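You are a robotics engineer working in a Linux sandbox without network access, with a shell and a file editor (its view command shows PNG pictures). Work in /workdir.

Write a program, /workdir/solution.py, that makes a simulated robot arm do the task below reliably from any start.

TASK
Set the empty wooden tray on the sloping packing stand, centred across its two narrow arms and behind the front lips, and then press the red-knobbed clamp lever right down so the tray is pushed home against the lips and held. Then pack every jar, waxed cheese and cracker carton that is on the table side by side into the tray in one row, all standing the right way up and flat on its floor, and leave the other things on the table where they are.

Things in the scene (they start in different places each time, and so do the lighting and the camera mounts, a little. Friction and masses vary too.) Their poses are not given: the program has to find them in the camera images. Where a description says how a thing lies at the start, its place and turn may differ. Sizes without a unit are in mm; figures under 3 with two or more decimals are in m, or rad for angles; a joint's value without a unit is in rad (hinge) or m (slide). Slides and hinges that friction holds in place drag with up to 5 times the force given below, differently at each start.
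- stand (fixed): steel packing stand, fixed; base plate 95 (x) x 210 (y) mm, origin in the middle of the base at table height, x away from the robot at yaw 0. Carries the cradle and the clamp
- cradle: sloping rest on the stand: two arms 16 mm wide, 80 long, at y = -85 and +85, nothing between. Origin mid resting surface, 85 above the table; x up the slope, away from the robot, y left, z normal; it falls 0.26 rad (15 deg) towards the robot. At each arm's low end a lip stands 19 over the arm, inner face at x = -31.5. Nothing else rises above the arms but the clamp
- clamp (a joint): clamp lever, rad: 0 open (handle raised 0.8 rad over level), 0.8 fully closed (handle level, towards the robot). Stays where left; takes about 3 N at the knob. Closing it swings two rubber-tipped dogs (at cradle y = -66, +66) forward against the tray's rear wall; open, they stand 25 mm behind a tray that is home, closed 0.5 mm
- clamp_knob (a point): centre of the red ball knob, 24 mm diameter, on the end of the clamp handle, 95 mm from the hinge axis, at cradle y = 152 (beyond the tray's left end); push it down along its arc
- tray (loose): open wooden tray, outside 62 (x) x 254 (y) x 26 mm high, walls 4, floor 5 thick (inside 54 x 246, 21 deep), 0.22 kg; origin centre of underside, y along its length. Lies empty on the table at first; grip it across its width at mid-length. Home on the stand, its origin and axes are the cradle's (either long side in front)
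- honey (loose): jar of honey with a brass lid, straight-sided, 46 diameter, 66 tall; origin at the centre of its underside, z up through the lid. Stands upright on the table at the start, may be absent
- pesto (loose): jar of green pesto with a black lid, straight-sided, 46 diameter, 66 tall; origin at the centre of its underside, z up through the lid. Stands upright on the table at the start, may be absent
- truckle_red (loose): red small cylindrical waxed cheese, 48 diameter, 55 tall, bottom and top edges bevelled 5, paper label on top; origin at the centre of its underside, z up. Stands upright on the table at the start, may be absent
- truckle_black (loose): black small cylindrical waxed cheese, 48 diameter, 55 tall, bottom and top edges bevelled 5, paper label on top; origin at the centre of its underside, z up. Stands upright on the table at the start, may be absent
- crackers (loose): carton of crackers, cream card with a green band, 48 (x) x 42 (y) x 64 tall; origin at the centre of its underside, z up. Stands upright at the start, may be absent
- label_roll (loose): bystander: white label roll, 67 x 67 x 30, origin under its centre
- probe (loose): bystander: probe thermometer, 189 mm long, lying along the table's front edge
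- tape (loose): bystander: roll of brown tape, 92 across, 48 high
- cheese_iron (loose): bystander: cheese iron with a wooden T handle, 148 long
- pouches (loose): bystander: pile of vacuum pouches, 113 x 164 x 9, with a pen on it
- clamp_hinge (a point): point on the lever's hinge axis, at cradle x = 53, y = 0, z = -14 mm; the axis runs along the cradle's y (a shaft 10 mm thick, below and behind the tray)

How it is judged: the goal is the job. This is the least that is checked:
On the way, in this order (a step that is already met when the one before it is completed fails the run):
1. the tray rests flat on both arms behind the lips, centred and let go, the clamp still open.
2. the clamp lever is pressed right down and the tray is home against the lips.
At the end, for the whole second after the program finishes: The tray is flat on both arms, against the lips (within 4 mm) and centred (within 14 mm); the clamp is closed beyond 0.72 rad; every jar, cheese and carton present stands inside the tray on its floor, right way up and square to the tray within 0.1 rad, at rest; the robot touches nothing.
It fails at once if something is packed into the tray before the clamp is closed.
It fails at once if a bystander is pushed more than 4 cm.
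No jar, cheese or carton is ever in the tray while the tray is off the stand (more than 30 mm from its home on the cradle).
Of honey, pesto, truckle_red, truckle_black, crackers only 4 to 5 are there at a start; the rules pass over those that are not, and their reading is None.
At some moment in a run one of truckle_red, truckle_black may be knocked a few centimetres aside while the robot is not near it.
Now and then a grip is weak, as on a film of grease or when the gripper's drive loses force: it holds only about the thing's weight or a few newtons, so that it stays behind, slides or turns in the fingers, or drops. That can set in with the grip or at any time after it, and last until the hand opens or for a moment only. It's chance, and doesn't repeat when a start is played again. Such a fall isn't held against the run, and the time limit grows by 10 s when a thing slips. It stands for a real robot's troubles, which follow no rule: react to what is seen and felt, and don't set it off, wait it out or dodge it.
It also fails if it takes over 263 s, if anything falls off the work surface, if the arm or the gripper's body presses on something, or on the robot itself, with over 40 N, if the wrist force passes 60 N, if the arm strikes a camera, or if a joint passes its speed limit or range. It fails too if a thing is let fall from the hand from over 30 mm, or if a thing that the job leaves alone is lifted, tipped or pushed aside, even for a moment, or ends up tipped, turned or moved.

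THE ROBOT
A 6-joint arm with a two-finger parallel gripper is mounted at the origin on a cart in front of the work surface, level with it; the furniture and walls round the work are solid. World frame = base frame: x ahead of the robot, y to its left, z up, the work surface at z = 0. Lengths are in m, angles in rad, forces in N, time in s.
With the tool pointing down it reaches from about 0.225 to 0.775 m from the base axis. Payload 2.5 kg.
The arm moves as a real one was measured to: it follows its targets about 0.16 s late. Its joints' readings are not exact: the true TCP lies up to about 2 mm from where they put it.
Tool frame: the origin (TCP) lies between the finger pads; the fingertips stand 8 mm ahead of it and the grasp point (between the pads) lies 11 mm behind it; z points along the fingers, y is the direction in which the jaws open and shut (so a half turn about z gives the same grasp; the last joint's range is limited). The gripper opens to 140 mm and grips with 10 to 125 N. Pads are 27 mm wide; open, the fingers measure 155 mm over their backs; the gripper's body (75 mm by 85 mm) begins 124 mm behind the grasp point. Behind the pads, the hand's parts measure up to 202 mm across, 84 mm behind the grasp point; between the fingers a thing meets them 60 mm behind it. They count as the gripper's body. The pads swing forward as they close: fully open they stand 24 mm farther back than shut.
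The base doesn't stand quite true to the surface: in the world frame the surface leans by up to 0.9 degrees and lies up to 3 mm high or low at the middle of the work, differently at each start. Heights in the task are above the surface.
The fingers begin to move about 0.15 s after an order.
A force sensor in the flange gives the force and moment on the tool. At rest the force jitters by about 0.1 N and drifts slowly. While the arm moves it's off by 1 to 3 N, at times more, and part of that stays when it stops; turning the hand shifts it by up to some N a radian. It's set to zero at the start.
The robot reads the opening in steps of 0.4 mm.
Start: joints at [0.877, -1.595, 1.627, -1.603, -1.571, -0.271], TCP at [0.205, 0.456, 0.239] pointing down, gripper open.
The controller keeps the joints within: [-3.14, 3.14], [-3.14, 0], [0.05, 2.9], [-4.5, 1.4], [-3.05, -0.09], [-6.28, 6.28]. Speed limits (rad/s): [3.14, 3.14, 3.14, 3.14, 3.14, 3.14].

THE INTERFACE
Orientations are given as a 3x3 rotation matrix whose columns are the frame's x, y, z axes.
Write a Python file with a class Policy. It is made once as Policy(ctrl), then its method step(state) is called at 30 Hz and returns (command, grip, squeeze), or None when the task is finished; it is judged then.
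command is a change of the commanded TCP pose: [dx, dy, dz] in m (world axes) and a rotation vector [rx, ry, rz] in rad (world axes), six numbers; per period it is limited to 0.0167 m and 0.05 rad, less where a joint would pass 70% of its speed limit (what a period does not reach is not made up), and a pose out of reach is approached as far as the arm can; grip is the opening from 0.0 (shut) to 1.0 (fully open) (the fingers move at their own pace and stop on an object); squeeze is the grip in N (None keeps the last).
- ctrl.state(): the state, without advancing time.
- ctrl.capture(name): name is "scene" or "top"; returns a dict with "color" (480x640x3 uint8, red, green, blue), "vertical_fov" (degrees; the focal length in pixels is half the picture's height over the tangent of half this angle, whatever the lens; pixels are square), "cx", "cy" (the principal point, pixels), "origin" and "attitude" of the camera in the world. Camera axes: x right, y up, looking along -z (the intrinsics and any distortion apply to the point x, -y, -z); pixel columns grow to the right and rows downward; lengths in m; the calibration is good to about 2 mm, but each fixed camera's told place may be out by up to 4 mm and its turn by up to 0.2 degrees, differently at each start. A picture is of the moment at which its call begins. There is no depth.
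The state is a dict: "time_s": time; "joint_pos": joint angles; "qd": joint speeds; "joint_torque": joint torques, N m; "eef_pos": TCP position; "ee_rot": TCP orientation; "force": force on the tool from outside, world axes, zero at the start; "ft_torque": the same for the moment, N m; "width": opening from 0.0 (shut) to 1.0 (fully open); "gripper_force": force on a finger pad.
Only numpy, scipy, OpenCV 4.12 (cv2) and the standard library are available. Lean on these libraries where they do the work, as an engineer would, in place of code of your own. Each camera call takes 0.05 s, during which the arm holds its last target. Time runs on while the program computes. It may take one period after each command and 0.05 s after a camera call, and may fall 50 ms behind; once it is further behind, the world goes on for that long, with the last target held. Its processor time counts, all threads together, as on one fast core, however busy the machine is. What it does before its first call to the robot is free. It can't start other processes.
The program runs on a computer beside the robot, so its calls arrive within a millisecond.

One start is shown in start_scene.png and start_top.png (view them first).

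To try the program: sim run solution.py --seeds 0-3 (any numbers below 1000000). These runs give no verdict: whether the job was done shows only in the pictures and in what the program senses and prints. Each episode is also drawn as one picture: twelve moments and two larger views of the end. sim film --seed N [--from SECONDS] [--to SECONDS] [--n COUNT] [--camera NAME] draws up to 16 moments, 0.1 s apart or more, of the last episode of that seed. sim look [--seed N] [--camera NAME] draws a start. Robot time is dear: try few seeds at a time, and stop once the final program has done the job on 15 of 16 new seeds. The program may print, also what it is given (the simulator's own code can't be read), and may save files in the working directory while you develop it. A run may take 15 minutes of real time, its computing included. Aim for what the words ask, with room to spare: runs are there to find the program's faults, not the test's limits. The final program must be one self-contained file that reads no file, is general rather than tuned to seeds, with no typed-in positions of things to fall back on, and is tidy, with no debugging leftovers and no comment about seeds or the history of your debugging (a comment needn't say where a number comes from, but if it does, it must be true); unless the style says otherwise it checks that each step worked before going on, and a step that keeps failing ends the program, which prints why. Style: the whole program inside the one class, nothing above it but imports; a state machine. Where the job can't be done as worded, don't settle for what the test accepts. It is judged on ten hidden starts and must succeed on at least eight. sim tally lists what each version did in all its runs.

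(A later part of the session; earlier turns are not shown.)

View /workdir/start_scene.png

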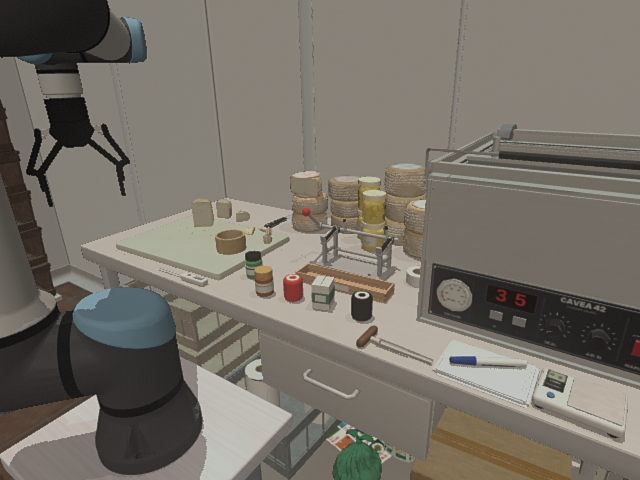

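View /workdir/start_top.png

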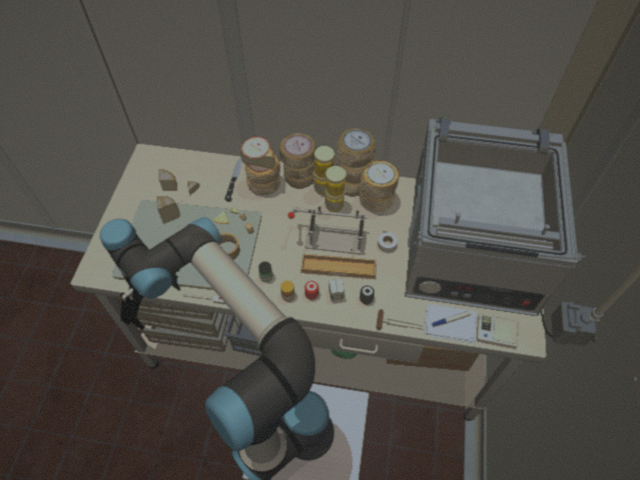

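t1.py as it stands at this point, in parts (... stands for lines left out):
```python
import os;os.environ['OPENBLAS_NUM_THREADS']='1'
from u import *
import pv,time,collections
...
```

```bash
cd /workdir; cat > p_head.py <<'E'
import collections
import itertools

import cv2
import numpy as np
from scipy.ndimage import convolve1d
from scipy.spatial.distance import cdist
from scipy.spatial.transform import Rotation
from scipy.stats import qmc


class Policy:
    """Sets the tray on the packing stand, clamps it and packs the goods into it in one row.

    A state machine: each state is a generator that yields commands and returns the next state.

        calibrate -> survey
        survey    -> pick | press_clamp | done
        pick      -> set_tray | pack | stand_up
        set_tray, press_clamp, pack, stand_up, recover -> survey

    Survey looks at the whole bench, which checks the step before it and decides the next one.
    A state that fails raises RuntimeError, which leads to recover, or ends the program if it
    keeps happening. Poses are 4x4 matrices, in metres unless a comment says otherwise.
    """

    RATE = 30
    CAMERAS = ("scene", "top")
    # Packing order: the bevelled cheeses go last, when the gap is tightest.
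    GOODS = ("crackers", "honey", "pesto", "truckle_red", "truckle_black")
    MAX_TRIES = 6
    FOUND = 0.36

    # The work cell: the part of the bench that is searched, and the furniture kept clear of.
    BENCH = ((0.35, 0.80), (-0.22, 0.33))
    KEEP_OUT = (((0.48, -0.33, 0.0), (0.80, -0.237, 0.38)), ((0.80, -0.20, 0.0), (0.82, 0.40, 0.20)))
    PARK = (0.12, 0.42, 0.25)
    # Where the hand shows its fingertips to the cameras: x, y, z and sideways lean.
    SHOWN_AT = ((0.50, 0.24, 0.15, 0.7), (0.52, 0.10, 0.15, 0.0), (0.48, -0.07, 0.14, -0.9),
                (0.62, -0.02, 0.19, -0.9))

    SLOPE = 0.26
    CRADLE_HEIGHT = 0.085
    HINGE = (0.053, 0.152, -0.014)  # in the cradle's frame, abreast of the knob
    HANDLE = 0.095
    CLAMP_TRAVEL = 0.8
    TRAY_FLOOR, TRAY_RIM, TRAY_END = 0.005, 0.026, 0.123

    STROKE = 0.14
    SQUEEZE = 35.0
    JAW_MARGIN = 0.014
    FAST, BRISK, SLOW, CREEP = 0.36, 0.12, 0.025, 0.007
    TURN_RATE = 1.0
    # The tool pointing down, its jaws along x.
    DOWN = np.array([[0, 1, 0, 0], [1, 0, 0, 0], [0, 0, -1, 0], [0, 0, 0, 1.0]])

    # Mean and spread of brightness, red against green and green against blue; the table is (1, 0, 0).
    COLOURS = {
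        "red": ((0.42, 0.40, 0.01), (0.30, 0.20, 0.08)),
        "dark": ((0.20, 0.0, -0.01), (0.19, 0.05, 0.06)),
        "pale": ((0.90, 0.0, 0.01), (0.33, 0.05, 0.05)),
        "paper": ((1.05, 0.01, 0.0), (0.35, 0.12, 0.06)),
        "sleeve": ((0.62, 0.0, 0.01), (0.25, 0.06, 0.06)),
        "basil": ((0.38, -0.15, 0.09), (0.20, 0.08, 0.06)),
        "band": ((0.32, -0.12, 0.055), (0.20, 0.07, 0.05)),
        "amber": ((0.40, 0.14, 0.14), (0.20, 0.06, 0.08)),
        "brass": ((0.75, 0.08, 0.27), (0.35, 0.05, 0.11)),
        "wood": ((0.70, 0.08, 0.13), (0.35, 0.05, 0.07)),
        "white": ((1.22, 0.0, 0.0), (0.14, 0.06, 0.07)),
        "core": ((0.55, 0.04, 0.05), (0.20, 0.04, 0.05)),
    }

    def __init__(self, ctrl):
        cv2.setNumThreads(1)
        self.ctrl = ctrl
        self.rng = np.random.default_rng(0)
        self.models = self._build_models()
        self.camera_fix = {name: np.eye(4) for name in self.CAMERAS}
        self.white = {}                       # the table's colour in each camera
        self.sensed = self.target = None      # the latest readings and the commanded tool pose
        self.opening = self.STROKE
        self.cradle = None
        self.things = {}                      # name: pose where it was last seen
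        self.clamped = False
        self.row_end = self.TRAY_END          # the tray's y at which its free part begins
        self.job = None                       # the thing to be moved, and how
        self.held = None                      # the width of what is in the hand
        self.tries = collections.Counter()
        self.machine = self._run()

    def step(self, state):
        self.sensed = state
        return next(self.machine, None)

E
cat > p_states.py <<'E'
    # -------------------------------------------------------------------- states

    def _run(self):
        states = {"calibrate": self._calibrate, "survey": self._survey, "pick": self._pick,
                  "set_tray": self._set_tray, "press_clamp": self._press_clamp, "pack": self._pack,
                  "stand_up": self._stand_up, "recover": self._recover}
        self.target = self._tool()
        state = "calibrate"
        while state != "done":
            try:
                state = yield from states[state]()
            except RuntimeError as fault:
                print(f"{self.sensed['time_s']:.1f} s, {state}: {fault}")
                self.tries[f"{state} ({fault})"] += 1
                state = state if state == "calibrate" else "recover"
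            for task, count in self.tries.items():
                if count > self.MAX_TRIES:
                    print(f"Giving up: {task} keeps failing.")
                    return
        print("Done: the tray is clamped and holds", ", ".join(self._goods()))

    def _calibrate(self):
        """Corrects both cameras' poses so that they see the fingertips where the arm says they are."""
        self.opening = 0.0
        self._look()  # notes the table's colour before the arm covers it
        stops = []
        for x, y, z, lean in self.SHOWN_AT:
            yield from self._move(self._pose(x, y, z, roll=lean) @ self.DOWN)
            stops.append((self._tool(), self._look()))
        for index, name in enumerate(self.CAMERAS):
            sightings = [(tool, views[index]) for tool, views in stops]
            eye = sightings[0][1]["eye"]
            motion, support = self._align("fingertips", sightings, eye, np.full(6, 0.001), (6, 4, 3, 2, 1.5, 1.5))
            if support < 0.4:
                raise RuntimeError(f"the {name} camera does not see the fingertips")
            self.camera_fix[name] = np.linalg.inv(motion) @ self.camera_fix[name]
        return "survey"

    def _survey(self):
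        """Looks at everything with the arm out of the way and chooses what to do next."""
        yield from self._withdraw()
        views = self._look()
        if self.cradle is None:
            self._discover(views)
            self._locate_cradle(views)
        self._track(views)
        if not self.clamped:
            if not self._tray_within(0.02):
                self.job = self._plan_tray()
                return "pick"
            if self._clamp_angle(views) < 0.75 or not self._tray_within(0.004):
                return "press_clamp"
            self.clamped = True
        if not self._unpacked():
            self._discover(views)
        waiting = self._unpacked()
        if waiting:
            self.job = self._plan_goods(waiting)
            return "pick"
        if not self._tray_within(0.004) or self._clamp_angle(views) < 0.73:
            raise RuntimeError("the tray is no longer clamped at home")
        return "done"

    def _pick(self):
        """Grips the chosen thing and checks that it comes up with the hand."""
        name, grasp, width = (self.job[key] for key in ("name", "grasp", "width"))
        self.tries[f"moving {name}"] += 1
        self.opening = width + self.JAW_MARGIN
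        hover = grasp @ self._pose(z=-0.085)
        yield from self._move(self._over(hover, max(hover[2, 3], self._safe_height(hover))), hover)
        if self._cheese_moved():
            raise RuntimeError("a cheese is no longer where it was seen")
        yield from self._move((grasp @ self._pose(z=-0.045), self.BRISK), (grasp, 0.05), limit=10)
        yield from self._set_jaws(0.0)
        gap = self.sensed["width"] * self.STROKE
        if abs(gap - width) > 0.008:
            yield from self._set_jaws(max(gap, width) + 0.008)
            raise RuntimeError(f"the jaws did not close on {name}")
        self.held = gap

        in_hand = np.linalg.inv(grasp) @ self.job["pose"]
        self.job["in_hand"] = in_hand
        yield from self._move((self._lifted(0.012), self.BRISK))
        if self._slipped():
            yield from self._touch(grasp, self.SLOW)
            yield from self._release()
            raise RuntimeError(f"{name} slipped as it was lifted")
        return self.job["then"]

    def _set_tray(self):
        """Lowers the tray on to the arms, feels for the lips and lets go just behind them."""
        def at(x, z):
            return self._holding_at(self.cradle @ self._pose(x, 0, z))

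        above = at(0.010, 0.045)
        yield from self._move((self._over(self.target, above[2, 3] + 0.005), 0.2), (above, 0.2))
        self._slipped()
        yield from self._touch(at(0.010, 0.006), 0.05, limit=8)
        if not (yield from self._touch(at(0.010, -0.008), self.CREEP)):
            raise RuntimeError("the tray did not meet the arms")
        self.cradle = self.cradle @ self._pose(z=self._held_in(self.cradle)[2])
        yield from self._move(at(0.010, 0.0015))
        if (yield from self._touch(at(-0.008, 0.0015), self.CREEP)):
            self.cradle = self.cradle @ self._pose(x=self._held_in(self.cradle)[0] + 0.0005)
        yield from self._touch(at(0.002, 0.0), self.CREEP)
        yield from self._release()
        self.things["tray"] = self.cradle
        return "survey"

    def _press_clamp(self):
        """Pushes the knob down its arc with the shut fingertips until the lever meets its stop."""
        def on_knob(angle, gap=0.0):
            x, y, z = self._knob(angle)[:3, 3]
            return self._pose(x, y, z + 0.012 + self._tips(0) + gap, self._yaw(self.cradle) + np.pi / 2) @ self.DOWN

        self.tries["closing the clamp"] += 1
        self.opening = 0.0
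        yield from self._move(on_knob(0, 0.05), (on_knob(0, 0.006), self.BRISK))
        arc = [(on_knob(angle), self.SLOW) for angle in np.linspace(0, self.CLAMP_TRAVEL - 0.05, 12)]
        yield from self._move(*arc, limit=35)
        yield from self._touch(on_knob(self.CLAMP_TRAVEL, -0.005), self.CREEP, limit=10)
        return "survey"

    def _pack(self):
        """Lowers the held item into the free part of the tray and slides it up to the row."""
        name, tray = self.job["name"], self.things["tray"]

        def at(y, z):
            return self._holding_at(tray @ self._pose(0, y, z))

        half = (0.090 - self.held) / 2 if name == "crackers" else self.models[name]["bounds"][1, 1]
        room = self.row_end + self.TRAY_END - 2 * half
        slot = self.row_end - half - min(0.0015, room / 2)
        entry = self.row_end - half - min(0.006, room / 2)

        above = at(entry - 0.004, self.TRAY_RIM + 0.022)
        yield from self._move((self._lifted(0.03), 0.2), (self._over(self._lifted(0.03), above[2, 3] + 0.01), 0.25),
                              above @ self._pose(y=-0.07), above)
        self._slipped()
        for sideways in (0.0, 0.002, -0.002):
            shift = self._pose(y=sideways)
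            yield from self._move((at(entry, self.TRAY_RIM + 0.004) @ shift, self.BRISK), limit=12, settle=False)
            yield from self._touch(at(entry, self.TRAY_FLOOR + 0.003) @ shift, self.SLOW, limit=7)
            if self._held_in(tray)[2] < self.TRAY_RIM - 0.010:
                break
        else:
            raise RuntimeError(f"{name} does not go into the tray")
        yield from self._touch(at(slot, self.TRAY_FLOOR + 0.003) @ shift, self.CREEP)
        yield from self._touch(self._pose(*(-0.007 * tray[:3, 2])) @ self.target, self.CREEP, limit=4)
        self.things[name] = self._tool() @ self.job["in_hand"] @ self.job["spin"]
        yield from self._release()
        return "survey"

    def _stand_up(self):
        """Sets a fallen item on a free part of the table, upright or else lying ready to be righted."""
        goal = self._holding_at(self.job["goal"])
        height = self._safe_height(self.target) + 0.03
        level = self._pose(*goal[:2, 3], height) @ self.DOWN
        yield from self._move((self._over(self.target, height), 0.2), level, self._over(goal, 0.14))
        self._slipped()
        yield from self._put_down(self.job["goal"])
        return "survey"

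    def _recover(self):
        """Puts back whatever is still in the hand."""
        if self.held:
            hover = self.job["grasp"] @ self._pose(z=-0.04)
            height = max(self.target[2, 3] + 0.04, hover[2, 3])
            yield from self._move((self._over(self.target, height), self.BRISK), self._over(hover, height), hover)
            yield from self._put_down(self.job["pose"])
        yield from self._wait(0.5)
        return "survey"

    # -------------------------------------------------------------------- motion

    def _tool(self):
        pose = np.eye(4)
        pose[:3, :3], pose[:3, 3] = self.sensed["ee_rot"], self.sensed["eef_pos"]
        return pose

    def _tips(self, opening):
        """How far the fingertips stand ahead of the TCP; they swing back as the jaws open."""
        return 0.008 - 0.024 * (opening / self.STROKE) ** 2.4

    def _command(self, pose):
        """One control period."""
        change, self.target = self._difference(self.target, pose), pose
        yield change, self.opening / self.STROKE, self.SQUEEZE
        if self.held and self.sensed["width"] * self.STROKE < self.held - 0.010:
            self.held, self.opening = None, self.held
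            raise RuntimeError(f"{self.job['name']} dropped out of the fingers")

    def _wait(self, seconds):
        for _ in range(round(seconds * self.RATE)):
            yield from self._command(self.target)

    def _follow(self, legs, limit, blend, settle=True):
        """Follows (pose, speed) legs, smoothed over `blend` periods. True if a force stopped it."""
        path = [self.target] * (blend // 2 + 1)
        for pose, speed in legs:
            start = path[-1]
            shift, turn = np.split(self._difference(start, pose), 2)
            count = int(self.RATE * max(np.linalg.norm(shift) / speed, np.linalg.norm(turn) / self.TURN_RATE)) + 1
            share = np.arange(1, count + 1)[:, None] / count
            leg = self._pose(*(start[:3, 3] + share * shift).T)
            leg[:, :3, :3] = Rotation.from_rotvec(share * turn).as_matrix() @ start[:3, :3]
            path.extend(leg)
        path.extend([path[-1]] * (blend // 2 + (7 if settle else 0)))
        window = np.hanning(blend + 2)[1:-1]
        path = convolve1d(np.array(path), window / window.sum(), axis=0, mode="nearest")
        path[:, :3, :3] = Rotation.from_matrix(path[:, :3, :3]).as_matrix()

        unloaded = np.array(self.sensed["force"])
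        for pose in path[1:]:
            yield from self._command(pose)
            if np.linalg.norm(self.sensed["force"] - unloaded) > limit:
                yield from self._follow([(self._tool(), self.FAST)], np.inf, 1)
                return True
        return False

    def _move(self, *legs, limit=20, settle=True):
        """A move through free space; each leg is a pose, or a pose and a speed."""
        legs = [leg if isinstance(leg, tuple) else (leg, self.FAST) for leg in legs]
        if (yield from self._follow(legs, limit, 11, settle)):
            raise RuntimeError("the hand met something on its way")

    def _touch(self, pose, speed, limit=5):
        """Moves towards the pose and stops on contact. True if there was one."""
        return (yield from self._follow([(pose, speed)], limit, 5))

    def _set_jaws(self, opening):
        """Orders an opening and waits until the fingers have stopped."""
        self.opening = opening
        yield from self._wait(0.3)
        for _ in range(20):
            before = self.sensed["width"]
            yield from self._wait(0.13)
            if abs(self.sensed["width"] - before) < 0.004:
                break

    def _release(self):
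        width, self.held = self.held, None
        yield from self._set_jaws(width + 0.010)

    def _put_down(self, pose):
        goal = self._holding_at(pose)
        if not (yield from self._touch(self._pose(z=0.007) @ goal, 0.05, limit=7)):
            yield from self._touch(self._pose(z=-0.008) @ goal, self.CREEP, limit=4)
        self.things[self.job["name"]] = pose @ self.job["spin"]
        yield from self._release()

    def _withdraw(self):
        """Backs out along the fingers and parks where the arm hides nothing from the cameras."""
        park = self._pose(*self.PARK) @ self.DOWN
        if np.allclose(self.target, park, atol=0.01):
            return
        clear = self.target @ self._pose(z=-0.055)
        yield from self._move((clear, self.BRISK), self._over(clear, max(clear[2, 3], self._safe_height(clear))),
                              park, limit=40)
        self.target = self._tool()

    def _safe_height(self, pose):
        """A height at which the empty hand can travel: over the goods, or over the stand when near it."""
        near_stand = self.cradle is None or pose[0, 3] > self.cradle[0, 3] - 0.13
        return 0.21 if near_stand else 0.13

    @staticmethod
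    def _over(pose, height):
        raised = pose.copy()
        raised[2, 3] = height
        return raised

    def _lifted(self, distance):
        return self._pose(*(distance * self.job["up"])) @ self.job["grasp"]

    def _holding_at(self, pose):
        """The tool pose that brings the held thing to the given pose."""
        return pose @ np.linalg.inv(self.job["in_hand"])

    def _held_in(self, frame):
        """The held thing's position in a frame."""
        return (np.linalg.inv(frame) @ self._tool() @ self.job["in_hand"])[:3, 3]

    # ------------------------------------------------------------------ planning

    @staticmethod
    def _box_points(low, high, step):
        axes = [np.linspace(a, b, int((b - a) / step) + 2) for a, b in zip(low, high)]
        points = np.array(list(itertools.product(*axes)))
        return points[((points == low) | (points == high)).any(1)]

    def _obstacles(self, ignore):
        """Points on everything that the hand must stay clear of."""
        stand = [self._box_points((-0.042, y - 0.009, -0.08), (0.04, y + 0.009, 0.0), 0.012) for y in (-0.085, 0.085)]
        stand += [self._box_points((-0.04, y - 0.009, 0.0), (-0.031, y + 0.009, 0.019), 0.01) for y in (-0.085, 0.085)]
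        stand.append(self._box_points((0.048, -0.11, -0.019), (0.058, 0.16, -0.009), 0.015))
        clouds = [self._apply(self.cradle, np.vstack(stand))]
        clouds += [self._box_points(low, high, 0.025) for low, high in self.KEEP_OUT]
        things = {**self.things, "knob": self._knob(self.CLAMP_TRAVEL * self.clamped)}
        clouds += [self._apply(pose, self.models[name]["points"]) for name, pose in things.items() if name != ignore]
        return np.vstack(clouds)

    def _clearance(self, tool, width, obstacles):
        """The least distance between the obstacles and the hand when it is opened round `width`."""
        jaw = (width + self.JAW_MARGIN) / 2
        # Pads, fingers, knuckles, body and wrist: half sizes in x and y, and span behind the fingertips.
        parts = np.array([(0.0135, jaw + 0.009, 0.0, 0.025), (0.0135, jaw + 0.014, 0.025, 0.065),
                          (0.019, jaw + 0.032, 0.065, 0.15), (0.04, 0.045, 0.14, 0.25), (0.055, 0.055, 0.25, 0.4)])
        x, y, z = self._apply(np.linalg.inv(tool), obstacles).T[..., None]
        behind = self._tips(width) - z
        outside = np.stack([abs(x) - parts[:, 0], abs(y) - parts[:, 1],
                            np.maximum(parts[:, 2] - behind, behind - parts[:, 3])])
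        return (np.linalg.norm(np.maximum(outside, 0), axis=0) + np.minimum(outside.max(0), 0)).min()

    def _reachable(self, tool):
        """Whether the arm can take a leaning tool pose, clear of itself and of the furniture."""
        wrist = self._apply(tool, (0, 0, -0.335))
        return (tool[2, 2] < -0.65 and tool[0, 1] > -0.8 and 0.34 < np.hypot(*wrist[:2]) < 0.77
                and (wrist[1] > -0.08 or tool[2, 2] < -0.98))

    def _make_job(self, name, spin, grip, then):
        """A plan to grip a thing with the jaws turned by `spin` about its axis.

        `grip` is the fingertips' pose in that turned frame, which the job calls the thing's pose.
        """
        pose = self.things[name] @ self._pose(yaw=spin)
        width = 2 * self.models[name]["bounds"][1, int(abs(np.sin(spin)) > 0.7)]
        return {"name": name, "pose": pose, "spin": self._pose(yaw=-spin), "width": width, "then": then,
                "grasp": pose @ grip @ self._pose(z=self._tips(width)) @ self.DOWN,
                "up": pose[:3, 2] if then == "pack" else np.array([0, 0, 1.0])}

    def _plan_tray(self):
        obstacles = self._obstacles("tray")
        options = []
        for y, lean in itertools.product((0, -0.008, 0.008, -0.016, 0.016), (0, -0.13, -0.26)):
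            job = self._make_job("tray", 0, self._pose(0, y, 0.005, roll=lean * np.sign(y)), "set_tray")
            merit = min(self._clearance(job["grasp"], job["width"], obstacles), 0.005) - abs(y) / 8 + lean / 100
            options.append((merit, job))
        return max(options, key=lambda option: option[0])[1]

    def _plan_goods(self, waiting):
        """Chooses the next item and its grasp: roomy, early in the order and with little turning."""
        names = [name for name in waiting if self._on_tray(name)] or waiting
        options = []
        for rank, name in enumerate(names):
            if self.things[name][2, 2] < 0.8:
                continue
            obstacles = self._obstacles(name)
            for spin in np.linspace(0, 2 * np.pi, 4 if name == "crackers" else 36, endpoint=False):
                job = self._make_job(name, spin, self._pose(z=0.026), "pack")
                turn = abs(self._yaw(job["pose"]))
                if turn < 1.7:
                    clearance = self._clearance(job["grasp"], job["width"], obstacles)
                    crosswise = job["width"] < 0.044
                    options.append((min(clearance, 0.012) - 0.001 * turn - 0.002 * rank - 0.009 * crosswise, job))
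        fallen = [name for name in names if self.things[name][2, 2] < 0.8]
        for job in filter(None, map(self._plan_stand_up, fallen)):
            return job
        if not options:
            raise RuntimeError(f"there is no room to grip {names[0]}")
        return max(options, key=lambda option: option[0])[1]

    def _plan_stand_up(self, name):
        """A leaning grasp on a fallen item and a place where the hand, leaning the other way, can
        stand it up; failing that, a place to lay it with its top towards open space."""
        obstacles = self._obstacles(name)
        middle = self.models[name]["bounds"][1, 2] / 2
        level = np.arctan2(self.things[name][2, 1], self.things[name][2, 0])
        jobs = []
        for quarter, lean in itertools.product(range(4), np.arange(-12, 12) * np.pi / 12):
            grip = self._pose(z=middle, roll=lean) @ self._pose(z=-0.012)
            job = self._make_job(name, quarter * np.pi / 2 + level * (name != "crackers"), grip, "stand_up")
            if abs(job["grasp"][2, 1]) < 0.35 and self._reachable(job["grasp"]):
                jobs.append((self._clearance(job["grasp"], job["width"], obstacles), job))
        jobs = [job for clearance, job in sorted(jobs, key=lambda option: -option[0]) if clearance > -0.001]

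        spots = self._pose_grid(np.arange(0.44, 0.54, 0.03), np.arange(-0.1, 0.23, 0.02), self.table)
        room = cdist(spots[:, :2, 3], obstacles[:, :2]).min(1)
        spots = spots[np.argsort(-room)[:15]]
        upright = [self._pose(yaw=yaw) for yaw in np.arange(12) * np.pi / 6]
        lying = [self._pose(z=0.023, yaw=yaw, roll=-np.pi / 2) @ self._pose(z=-middle, yaw=flip)
                 for yaw in (0, 0.8, np.pi) for flip in (0, np.pi)]
        for attitudes in (upright, lying):
            for attitude, job, spot in itertools.product(attitudes, jobs, spots):
                tool = spot @ attitude @ np.linalg.inv(job["pose"]) @ job["grasp"]
                if self._reachable(tool) and self._clearance(tool, job["width"], obstacles) > 0.015:
                    return {**job, "goal": spot @ attitude}
        return None

    # --------------------------------------------------------- state of the bench

    def _goods(self):
        return [name for name in self.GOODS if name in self.things]

    def _centre(self, name, pose):
        return (pose @ np.append(self.models[name]["bounds"].mean(0), 1))[..., :3]

    def _others(self, name):
        return [(other, pose) for other, pose in self.things.items() if other != name]

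    def _in_tray(self, name):
        return np.linalg.inv(self.things["tray"]) @ self.things[name]

    def _on_tray(self, name):
        x, y, z = self._centre(name, self._in_tray(name))
        return self.clamped and abs(x) < 0.04 and abs(y) < 0.13 and z > 0

    def _tray_within(self, play):
        """Whether the tray lies flat and centred on the arms, at most `play` from the lips."""
        tray = np.linalg.inv(self.cradle) @ self.things["tray"]
        return (abs(tray[:3, 3]) < (play, 0.010, 0.004)).all() and tray[0, 3] > -0.005 and tray[2, 2] > np.cos(0.08)

    def _unpacked(self):
        """The goods that do not yet stand in a close row from the tray's left end; updates row_end."""
        waiting = self._goods()
        spare = 2 * self.TRAY_END - sum(2 * self.models[name]["bounds"][1, 1] for name in waiting)
        self.row_end = self.TRAY_END
        for name in sorted(filter(self._on_tray, waiting), key=lambda name: -self._in_tray(name)[1, 3]):
            pose = self._in_tray(name)
            size = self.models[name]["bounds"][1]
            _, y, z = self._centre(name, pose)
            half = size[int(abs(pose[1, 1]) > 0.7)]
            gap = self.row_end - y - half
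            spare -= gap + 2 * (half - size[1])
            seated = pose[2, 2] > np.cos(0.09) and abs(z - size[2] / 2 - self.TRAY_FLOOR) < 0.004
            if not seated or gap > 0.008 or (gap > 0.003 and spare < 0.003 and len(waiting) > 1):
                break
            waiting.remove(name)
            self.row_end = y - half
        return waiting

    def _knob(self, angle):
        raised = self.CLAMP_TRAVEL - angle + self.SLOPE
        return self.cradle @ self._pose(*self.HINGE, pitch=raised) @ self._pose(x=-self.HANDLE)

    def _clamp_angle(self, views):
        angles = np.arange(0, self.CLAMP_TRAVEL + 0.1, 0.005)
        return angles[self._score("knob", self._knob(angles), views).argmax()]

    def _locate_cradle(self, views):
        """Finds the knob, then the stand's turn and the lever's angle that fit the arms' dark pads."""
        quality, knob = self._find("knob", self._bench_grid(0.01, 0.15), views)
        if quality < self.FOUND:
            raise RuntimeError("the clamp's knob is not in sight")
        yaw, raised = (a.ravel() for a in np.meshgrid(np.arange(-0.5, 0.5, 0.004), np.arange(0.6, 0.83, 0.01)))
        poses = (self._pose(*knob[:3, 3], yaw, raised) @ self._pose(x=self.HANDLE, pitch=-raised - self.SLOPE)
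                 @ np.linalg.inv(self._pose(*self.HINGE)))
        height_error = (poses[:, 2, 3] - self.table - self.CRADLE_HEIGHT) / 0.01
        scores = self._score("cradle", poses, views) * np.exp(-np.square(height_error))
        if scores.max() < 0.3:
            raise RuntimeError("the stand's arms are not in sight")
        self.cradle = poses[scores.argmax()]

    def _standing_poses(self, name):
        """Poses that cover the table for a thing the right way up, and how freely each may turn."""
        if name == "crackers":
            return self._bench_grid(0.01, self.table, np.arange(6) * np.pi / 6), (0, 0, 0.2)
        if name == "tray":
            return self._bench_grid(0.015, self.table, np.linspace(-0.75, 0.75, 11)), (0.002, 0.002, 0.05)
        return self._bench_grid(0.008, self.table), (0, 0, 0)

    def _discover(self, views):
        """Searches the table for the things that have not been seen yet."""
        for name in (*self.GOODS[::-1], "label_roll", "tray"):
            if name not in self.things:
                poses, turn = self._standing_poses(name)
                quality, pose = self._find(name, poses, views, turn)
                if quality > self.FOUND:
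                    self.things[name], self.quality[name] = pose, quality
        if "tray" not in self.things or not self._goods():
            raise RuntimeError("the tray or the goods are not in sight")
        if self.cradle is None:
            self.table = np.median([pose[2, 3] for pose in self.things.values()])

    def _track(self, views):
        """Finds the tray and the goods again: where they should be, or else wherever they went."""
        for name in ("tray", *self._goods()):
            pose = self.things[name]
            if name == "tray" and self.clamped:
                self.things[name] = self._fit(name, pose, views, (0, 0, 0), (0.0001, 0.003, 0.0001))[1]
                continue
            found = [self._fit(name, pose, views, (0.02, 0.02, 0.05))]
            if found[0][0] < max(self.FOUND, 0.75 * self.quality[name]):
                poses, turn = self._standing_poses(name)
                found.append(self._find(name, poses, views, turn))
                if found[1][0] < 0.85 * self.quality[name]:
                    found += [self._find(name, poses, views, turn) for poses, turn in self._fallen_poses(name)]
            quality, pose = max(found, key=lambda option: option[0])
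            if quality < 0.8 * self.FOUND:
                raise RuntimeError(f"{name} is not in sight")
            self.things[name] = pose

    def _fallen_poses(self, name):
        """The families of poses in which a dropped thing may lie, and how freely each may turn."""
        if name == "tray":
            span = np.arange(-0.04, 0.041, 0.01)
            return [(self.cradle @ self._pose_grid(span, span, (0, 0.01), (-0.15, 0, 0.15), (0, 0.3)), (0.05, 0.1, 0.05)),
                    (self._bench_grid(0.02, (0.01, 0.04), (-0.2, 0, 0.2), (-0.4, 0.4), (-0.3, 0, 0.3)), (0.1, 0.2, 0.1))]
        from_middle = self._pose(z=-self.models[name]["bounds"][1, 2] / 2)
        sides = (0, np.pi / 2) if name == "crackers" else (0,)
        lying = self._bench_grid(0.012, self.table + 0.025, np.arange(10) * np.pi / 5, np.pi / 2)
        lying = np.concatenate([lying @ self._pose(yaw=side) for side in sides])
        along = np.arange(-0.11, 0.11, 0.005)
        seated = self.things["tray"] @ self._pose_grid(0, along, (0.005, 0.015, 0.026), sides)
        tumbled = self._pose(*self.rng.uniform((-0.02, -0.12, 0.027), (0.02, 0.12, 0.06), (12000, 3)).T)
        tumbled[:, :3, :3] = Rotation.random(len(tumbled), self.rng).as_matrix()
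        return [(lying @ from_middle, (0.03, 0.03, 0.25)), (seated, (0.15, 0.15, 0.15)),
                (self.things["tray"] @ tumbled @ from_middle, (0.25, 0.25, 0.25))]

    def _cheese_moved(self):
        """Whether a cheese on the table near the coming grasp has shifted since the survey."""
        views = self._look(self.CAMERAS[:1])
        for name, before in self.scene_scores.items():
            pose = self.things[name]
            if np.linalg.norm(pose[:2, 3] - self.job["grasp"][:2, 3]) < 0.11:
                if self._score(name, pose[None], views)[0] < 0.75 * before:
                    return True
        return False

    def _slipped(self):
        """Looks at the held thing. If it has slid or turned between the pads, notes how and says so."""
        name, spin, tool = self.job["name"], self.job["spin"], self._tool()
        views = self._look(self.CAMERAS[:1])
        fingers = [("finger", tool @ self._pose(y=side * (self.held / 2 + 0.007))) for side in (-1, 1)]
        expected = tool @ self.job["in_hand"] @ spin
        freedom = {"turn": (0, 0.05, 0), "shift": (0.003, 0, 0.003), "axes": tool, "blockers": fingers}
        quality, pose = self._fit(name, expected, views, **freedom)
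        if quality < 0.75 * self.quality[name]:
            slides = self._pose_grid((-0.005, 0, 0.005), 0, np.arange(0, 0.04, 0.004), 0, np.linspace(-0.45, 0.45, 7))
            poses = tool @ slides @ self.job["in_hand"] @ spin
            best = poses[np.argsort(-self._score(name, poses, views))[:3]]
            fits = [(1.15 * quality, pose)] + [self._fit(name, start, views, **freedom) for start in best]
            pose = max(fits, key=lambda option: option[0])[1]
        slide = np.linalg.norm(self._centre(name, pose) - self._centre(name, expected))
        if slide < 0.004 and np.linalg.norm(self._difference(expected, pose)[3:]) < 0.07:
            return False
        self.job["in_hand"] = np.linalg.inv(tool) @ pose @ np.linalg.inv(spin)
        return True

E
python3 - <<'E'
t=open('p_head.py').read()
t=t.replace("""        self.clamped = False
""","""        self.quality = {}                     # name: how well its model matched at first sight
        self.scene_scores = {}                # cheese: its match in the last survey's scene picture
        self.clamped = False
""").replace("        self.cradle = None\n","        self.table = 0.0                      # height of the work surface\n        self.cradle = None\n")
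open('p_head.py','w').write(t)
t=open('p_states.py').read()
t=t.replace("""            self.things[name] = pose

    def _fallen""","""            self.things[name] = pose
            if name.startswith("truckle"):
                self.scene_scores[name] = self._score(name, pose[None], views[:1])[0]

    def _fallen""")
open('p_states.py','w').write(t)
t=open('p_vis.py').read()
t=t.replace('''    @staticmethod
    def _yaw(''','''    @staticmethod
    def _difference(start, end):
        """The shift and the rotation vector, in world axes, from one pose to another."""
        return np.r_[end[:3, 3] - start[:3, 3], Rotation.from_matrix(end[:3, :3] @ start[:3, :3].T).as_rotvec()]

    @staticmethod
    def _yaw(''')
t=t.replace('''        tips = models["fingertips"]''','''        models["finger"] = self._block((0.5 * 30, 7), -100, 8, "dark", "darkness")
        tips = models["fingertips"]'''.replace("0.5 * 30","15"))
t=t.replace('''    def _view(''','''    def _look(self, cameras=CAMERAS):
        """A view from each camera; the noisy top camera is read three times."""
        shots = {name: [self.ctrl.capture(name) for _ in range(3 if name == "top" else 1)] for name in cameras}
        return [self._view(name, shots[name]) for name in cameras]

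    def _view(''')
t=t.replace("poses, views, above=-1.0):","poses, views):").replace('''0 to 1.

        Points lower on the model than `above` are taken to be hidden.
        """''','0 to 1."""').replace('np.flatnonzero(model["points"][:, 2] > above)[:120 if len(poses) > 500 else None]','slice(120 if len(poses) > 500 else None)')
a=t.index("    def _search");b=t.index("    def _unhidden")
t=t[:a]+'''    def _find(self, name, poses, views, turn=(0, 0, 0)):
        """Climbs from the most promising poses, fits the best few and returns the winning (quality, pose)."""
        for other, pose in self._others(name):
            if other != "tray":
                poses = poses[np.linalg.norm(self._centre(name, poses) - self._centre(other, pose), axis=1) > 0.03]
        poses = poses[np.argsort(-self._score(name, poses, views))[:30]]
        centre = self.models[name]["bounds"].mean(0)
        for scale in (1.0, 0.7, 0.5, 0.35):
            trials = np.repeat(poses, 10, 0)
            noise = scale * self.rng.normal(size=(len(trials), 6)) * (0.004, 0.004, 0.002, *turn)
            noise[::10] = 0
            turned = Rotation.from_rotvec(noise[:, 3:]).as_matrix() @ trials[:, :3, :3]
            trials[:, :3, 3] += noise[:, :3] + (trials[:, :3, :3] - turned) @ centre
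            trials[:, :3, :3] = turned
            scores = self._score(name, trials, views).reshape(-1, 10)
            poses = trials[10 * np.arange(len(poses)) + scores.argmax(1)]
        leaders = poses[np.argsort(-scores.max(1))[:8]]
        return max((self._fit(name, pose, views, turn) for pose in leaders), key=lambda option: option[0])

    def _fit(self, name, pose, views, turn, shift=(0.005, 0.005, 0.005), axes=np.eye(4), blockers=()):
        """Refines a pose on the pictures' edges: (quality, pose), the quality from 0 to 1."""
        leeway = np.maximum((*shift, *turn), 1e-6)
        reaches = (5, 4, 3, 2, 1.5, 1.5) if name == "tray" else (2.5, 2, 1.5, 1.5, 1.5)
        motion, support = self._align(name, [(pose, view) for view in views], self._centre(name, pose), leeway,
                                      reaches, axes, [*blockers, *self._others(name)])
        pose = motion @ pose
        return self._score(name, pose[None], views)[0] * np.sqrt(support), pose

'''+t[b:]
a=t.index("    def _unhidden");b=t.index("    def _edge_offsets")
t=t[:a]+'''    def _unhidden(self, points, eye, blockers):
        """Which points the eye sees past the bounding boxes of the (name, pose) blockers."""
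        if not blockers:
            return np.ones(len(points), bool)
        inverse = np.linalg.inv([pose for _, pose in blockers])
        bounds = np.stack([self.models[name]["bounds"] for name, _ in blockers], 1)[..., None]
        start = inverse[:, :3, :3] @ points.T + inverse[:, :3, 3:]
        cuts = (bounds - start) / (inverse[:, :3, :3] @ (eye - points).T)
        return (np.maximum(cuts.min(0).max(1), 0) > cuts.max(0).min(1)).all(0)

'''+t[b:]
t=t.replace('''        points, tangents, outward = points[seen]''','''        seen[seen] = self._unhidden(points[seen], view["eye"], blockers)
        if not seen.any():
            return np.empty((0, 3)), np.empty((0, 2)), np.empty(0), np.empty(0)
        points, tangents, outward = points[seen]''').replace('weight * self._unhidden(points, view["eye"], blockers)','weight')
t=t[:t.index("    def _align")]+'''    def _align(self, name, sightings, pivot, leeway, reaches, axes=np.eye(4), blockers=()):
        """The rigid motion that best lays the model's edges on those in the (pose, view) sightings,
        and the share of its edges that the pictures support.

        `leeway` is the expected size of the shift and of the turn about the pivot, along `axes`.
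        """
        twist, motion, basis = np.zeros(6), np.eye(4), axes[:3, :3]
        for reach in reaches:
            rows, targets, support = [np.diag(1 / leeway)], [-twist / leeway], [[0.0]]
            for pose, view in sightings:
                points, across, offset, weight = self._edge_offsets(name, motion @ pose, view, reach, blockers)
                moved = self._project(view, points[:, None] + 1e-4 * np.eye(3)) - self._project(view, points)[:, None]
                slope = np.einsum("ijk,ik->ij", moved, across) / 1e-4
                root = np.sqrt(weight / (1 + np.square(offset / (0.35 * reach))))
                rows.append(np.c_[slope @ basis, np.cross(points - pivot, slope) @ basis] * root[:, None])
                targets.append(offset * root)
                support.append((weight > 0) * np.exp(-np.square(offset)))
            twist += np.linalg.lstsq(np.vstack(rows), np.concatenate(targets), rcond=None)[0]
            motion[:3, :3] = Rotation.from_rotvec(basis @ twist[3:]).as_matrix()
            motion[:3, 3] = pivot + basis @ twist[:3] - motion[:3, :3] @ pivot
        return motion, np.concatenate(support).mean()
'''
open('p_vis.py','w').write(t)
E
cat p_head.py p_states.py p_vis.py > solution.py; rm p_*.py pv.py
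cat > t1.py <<'E'
import os;os.environ['OPENBLAS_NUM_THREADS']='1'
from u import *
import solution,time,glob
np.set_printoptions(precision=3,suppress=True,linewidth=200)
def draw(P,view,found,ctr,w,h,k):
    u,v=P._project(view,np.array(ctr)).astype(int);u-=w//2;v-=h//2
    im=cv2.resize(view['rgb'][v:v+h,u:u+w]**.4545*180,None,fx=k,fy=k,interpolation=cv2.INTER_CUBIC)
    for n,p in found.items():
        pts=P._apply(p,P.models[n]['points']) if n=='cradle' else P._edge_offsets(n,p,view,1.5,[])[0]
        for q in (P._project(view,pts)-(u,v)+.5)*k: cv2.circle(im,(int(q[0]),int(q[1])),1,(0,255,255),-1)
    return im
def pseudo(P,d,V):
    sc,p=P._find('knob',P._bench_grid(.01,.15),V)
    for n,v in zip(P.CAMERAS,V):
        q=P._fit('knob',p,[v],(0,0,0),(.002,)*3)[1];P.camera_fix[n]=P._pose(*(p[:3,3]-q[:3,3]))
    return [P._view(n,d[n]) for n in P.CAMERAS]
if __name__=='__main__':
  T=[]
  for s in range(16):
    d=load(s);P=solution.Policy(None);V=pseudo(P,d,[P._view(n,d[n]) for n in P.CAMERAS]);t=time.time()
    P._discover(V);P._locate_cradle(V);t=time.time()-t;P._track(V);o=f'{s:2d} '
    for n in P.GOODS+('label_roll','tray'):
        o+=f'|{n[-5:]} '
        if n in P.things:
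            o+='%.2f z%4.1f '%(P.quality[n],(P.things[n][2,3]-P.table)*1e3);P.things['x']=P.things[n];P.models['x']=P.models[n]
        else:o+=' '*11
        if n!='tray':
            g,tu=P._standing_poses(n);o+='(%.2f)'%P._find(n,g,V,tu)[0]
        P.things.pop('x',0)
    j=P._plan_tray()
    print(o,'%.1fs'%t,P.cradle[:3,3],'ang %.2f cl %.3f'%(P._clamp_angle(V),P._clearance(j['grasp'],j['width'],P._obstacles('tray'))),(np.linalg.inv(j['pose'])@j['grasp'])[1,2:])
    T.append([draw(P,v,{**P.things,'cradle':P.cradle},[.55,.04,.05],190,125,5) for v in V])
  save('g.png',np.vstack([np.hstack(T[a]) for a in(3,9,4)]))
E
python3 t1.py
```

View /workdir/g.png

```text
 0 |ckers 0.63 z-4.7 (0.42)|honey 0.48 z 2.2 (0.24)|pesto 0.55 z 3.8 (0.38)|e_red 0.64 z 0.6 (0.37)|black 0.64 z-1.4 (0.30)|_roll 0.60 z-3.9 (0.30)|tray 0.65 z-0.3  1.9s [0.664 0.069 0.087] ang 0.00 cl 0.010 [-0.  0.]
 1 |ckers 0.60 z-0.3 (0.39)|honey 0.46 z 0.2 (0.22)|pesto 0.58 z 0.0 (0.38)|e_red 0.70 z 0.1 (0.41)|black 0.68 z-0.0 (0.55)|_roll 0.54 z-2.1 (0.30)|tray 0.70 z-0.3  2.0s [0.691 0.051 0.083] ang 0.10 cl 0.033 [-0. -0.]
 2 |ckers 0.61 z-1.2 (0.41)|honey 0.52 z 4.1 (0.27)|pesto            (0.20)|e_red 0.71 z 2.0 (0.51)|black 0.69 z-2.1 (0.41)|_roll 0.70 z-2.2 (0.33)|tray 0.63 z 1.0  1.6s [0.669 0.102 0.081] ang 0.04 cl 0.028 [0. 0.]
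 3 |ckers 0.63 z-0.4 (0.45)|honey 0.56 z 2.2 (0.26)|pesto 0.44 z 0.2 (0.45)|e_red 0.69 z-0.5 (0.43)|black 0.66 z-0.2 (0.28)|_roll 0.58 z 2.2 (0.29)|tray 0.68 z 2.3  1.9s [0.668 0.022 0.083] ang 0.04 cl 0.044 [-0. -0.]
 4 |ckers 0.50 z 1.4 (0.36)|honey 0.46 z-0.4 (0.20)|pesto 0.55 z-1.6 (0.44)|e_red 0.56 z-0.7 (0.40)|black 0.54 z 0.8 (0.30)|_roll 0.41 z 1.6 (0.21)|tray 0.64 z 0.5  1.4s [0.662 0.018 0.092] ang 0.12 cl 0.028 [ 0. -0.]
 5 |ckers 0.51 z-0.6 (0.33)|honey 0.41 z 1.8 (0.20)|pesto 0.54 z 0.3 (0.37)|e_red 0.63 z-1.3 (0.33)|black 0.62 z-1.4 (0.36)|_roll            (0.35)|tray 0.59 z 1.0  1.7s [0.663 0.039 0.087] ang 0.08 cl 0.029 [0. 0.]
 6 |ckers 0.65 z 0.2 (0.41)|honey 0.55 z 1.5 (0.37)|pesto            (0.15)|e_red 0.65 z 0.7 (0.35)|black 0.62 z-0.2 (0.30)|_roll 0.44 z-2.6 (0.22)|tray 0.64 z-1.4  1.5s [ 0.679 -0.004  0.091] ang 0.12 cl 0.033 [0. 0.]
 7 |ckers 0.53 z-0.1 (0.38)|honey 0.49 z 3.3 (0.21)|pesto 0.50 z 5.8 (0.43)|e_red 0.64 z-0.1 (0.33)|black 0.66 z-2.2 (0.34)|_roll 0.45 z-2.0 (0.31)|tray 0.53 z 1.0  2.3s [0.688 0.039 0.08 ] ang 0.00 cl 0.006 [0. 0.]
 8 |ckers 0.57 z 0.2 (0.43)|honey            (0.20)|pesto 0.55 z-1.0 (0.48)|e_red 0.65 z 0.5 (0.48)|black 0.61 z-0.9 (0.30)|_roll 0.50 z 0.6 (0.27)|tray 0.51 z 0.2  2.4s [0.653 0.009 0.09 ] ang 0.15 cl 0.048 [0. 0.]
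 9 |ckers 0.49 z-0.9 (0.34)|honey 0.52 z 2.8 (0.22)|pesto 0.54 z 0.6 (0.35)|e_red 0.66 z-0.1 (0.34)|black 0.62 z 0.2 (0.32)|_roll 0.43 z-1.3 (0.30)|tray 0.61 z-1.3  1.9s [0.685 0.041 0.085] ang 0.09 cl 0.010 [-0. -0.]
10 |ckers 0.62 z 0.2 (0.43)|honey 0.51 z-0.3 (0.17)|pesto            (0.18)|e_red 0.64 z 0.1 (0.38)|black 0.47 z 0.8 (0.29)|_roll 0.74 z-2.7 (0.29)|tray 0.72 z-0.7  2.2s [0.657 0.058 0.091] ang 0.04 cl 0.031 [-0.  0.]
11 |ckers            (0.27)|honey 0.52 z 1.0 (0.26)|pesto 0.57 z-0.8 (0.40)|e_red 0.55 z-1.5 (0.34)|black 0.66 z-0.8 (0.28)|_roll 0.52 z 1.5 (0.30)|tray 0.71 z 0.2  1.7s [ 0.665 -0.005  0.082] ang 0.07 cl 0.017 [-0. -0.]
12 |ckers 0.59 z-3.0 (0.41)|honey 0.51 z 1.0 (0.22)|pesto            (0.17)|e_red 0.67 z-0.9 (0.41)|black 0.64 z-2.1 (0.40)|_roll 0.44 z 4.1 (0.28)|tray 0.65 z 0.6  1.8s [0.687 0.05  0.084] ang 0.01 cl 0.042 [-0.  0.]
13 |ckers 0.60 z-0.3 (0.47)|honey 0.59 z-0.2 (0.23)|pesto 0.58 z 1.6 (0.47)|e_red 0.71 z-0.2 (0.37)|black 0.66 z 0.4 (0.33)|_roll 0.44 z-1.6 (0.29)|tray 0.67 z-0.3  1.5s [ 0.667 -0.004  0.085] ang 0.07 cl 0.009 [ 0. -0.]
14 |ckers 0.58 z-1.5 (0.33)|honey            (0.18)|pesto 0.47 z-0.2 (0.39)|e_red 0.63 z-0.7 (0.46)|black 0.59 z 0.2 (0.45)|_roll 0.52 z 1.5 (0.27)|tray 0.70 z 1.1  1.9s [0.679 0.098 0.086] ang 0.01 cl 0.044 [0. 0.]
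15 |ckers 0.49 z 2.1 (0.39)|honey 0.58 z 2.5 (0.35)|pesto 0.56 z-3.9 (0.48)|e_red 0.62 z-1.5 (0.36)|black 0.58 z 0.2 (0.32)|_roll 0.40 z-3.1 (0.21)|tray 0.62 z-0.3  1.8s [0.667 0.036 0.082] ang 0.00 cl 0.017 [ 0. -0.]
```

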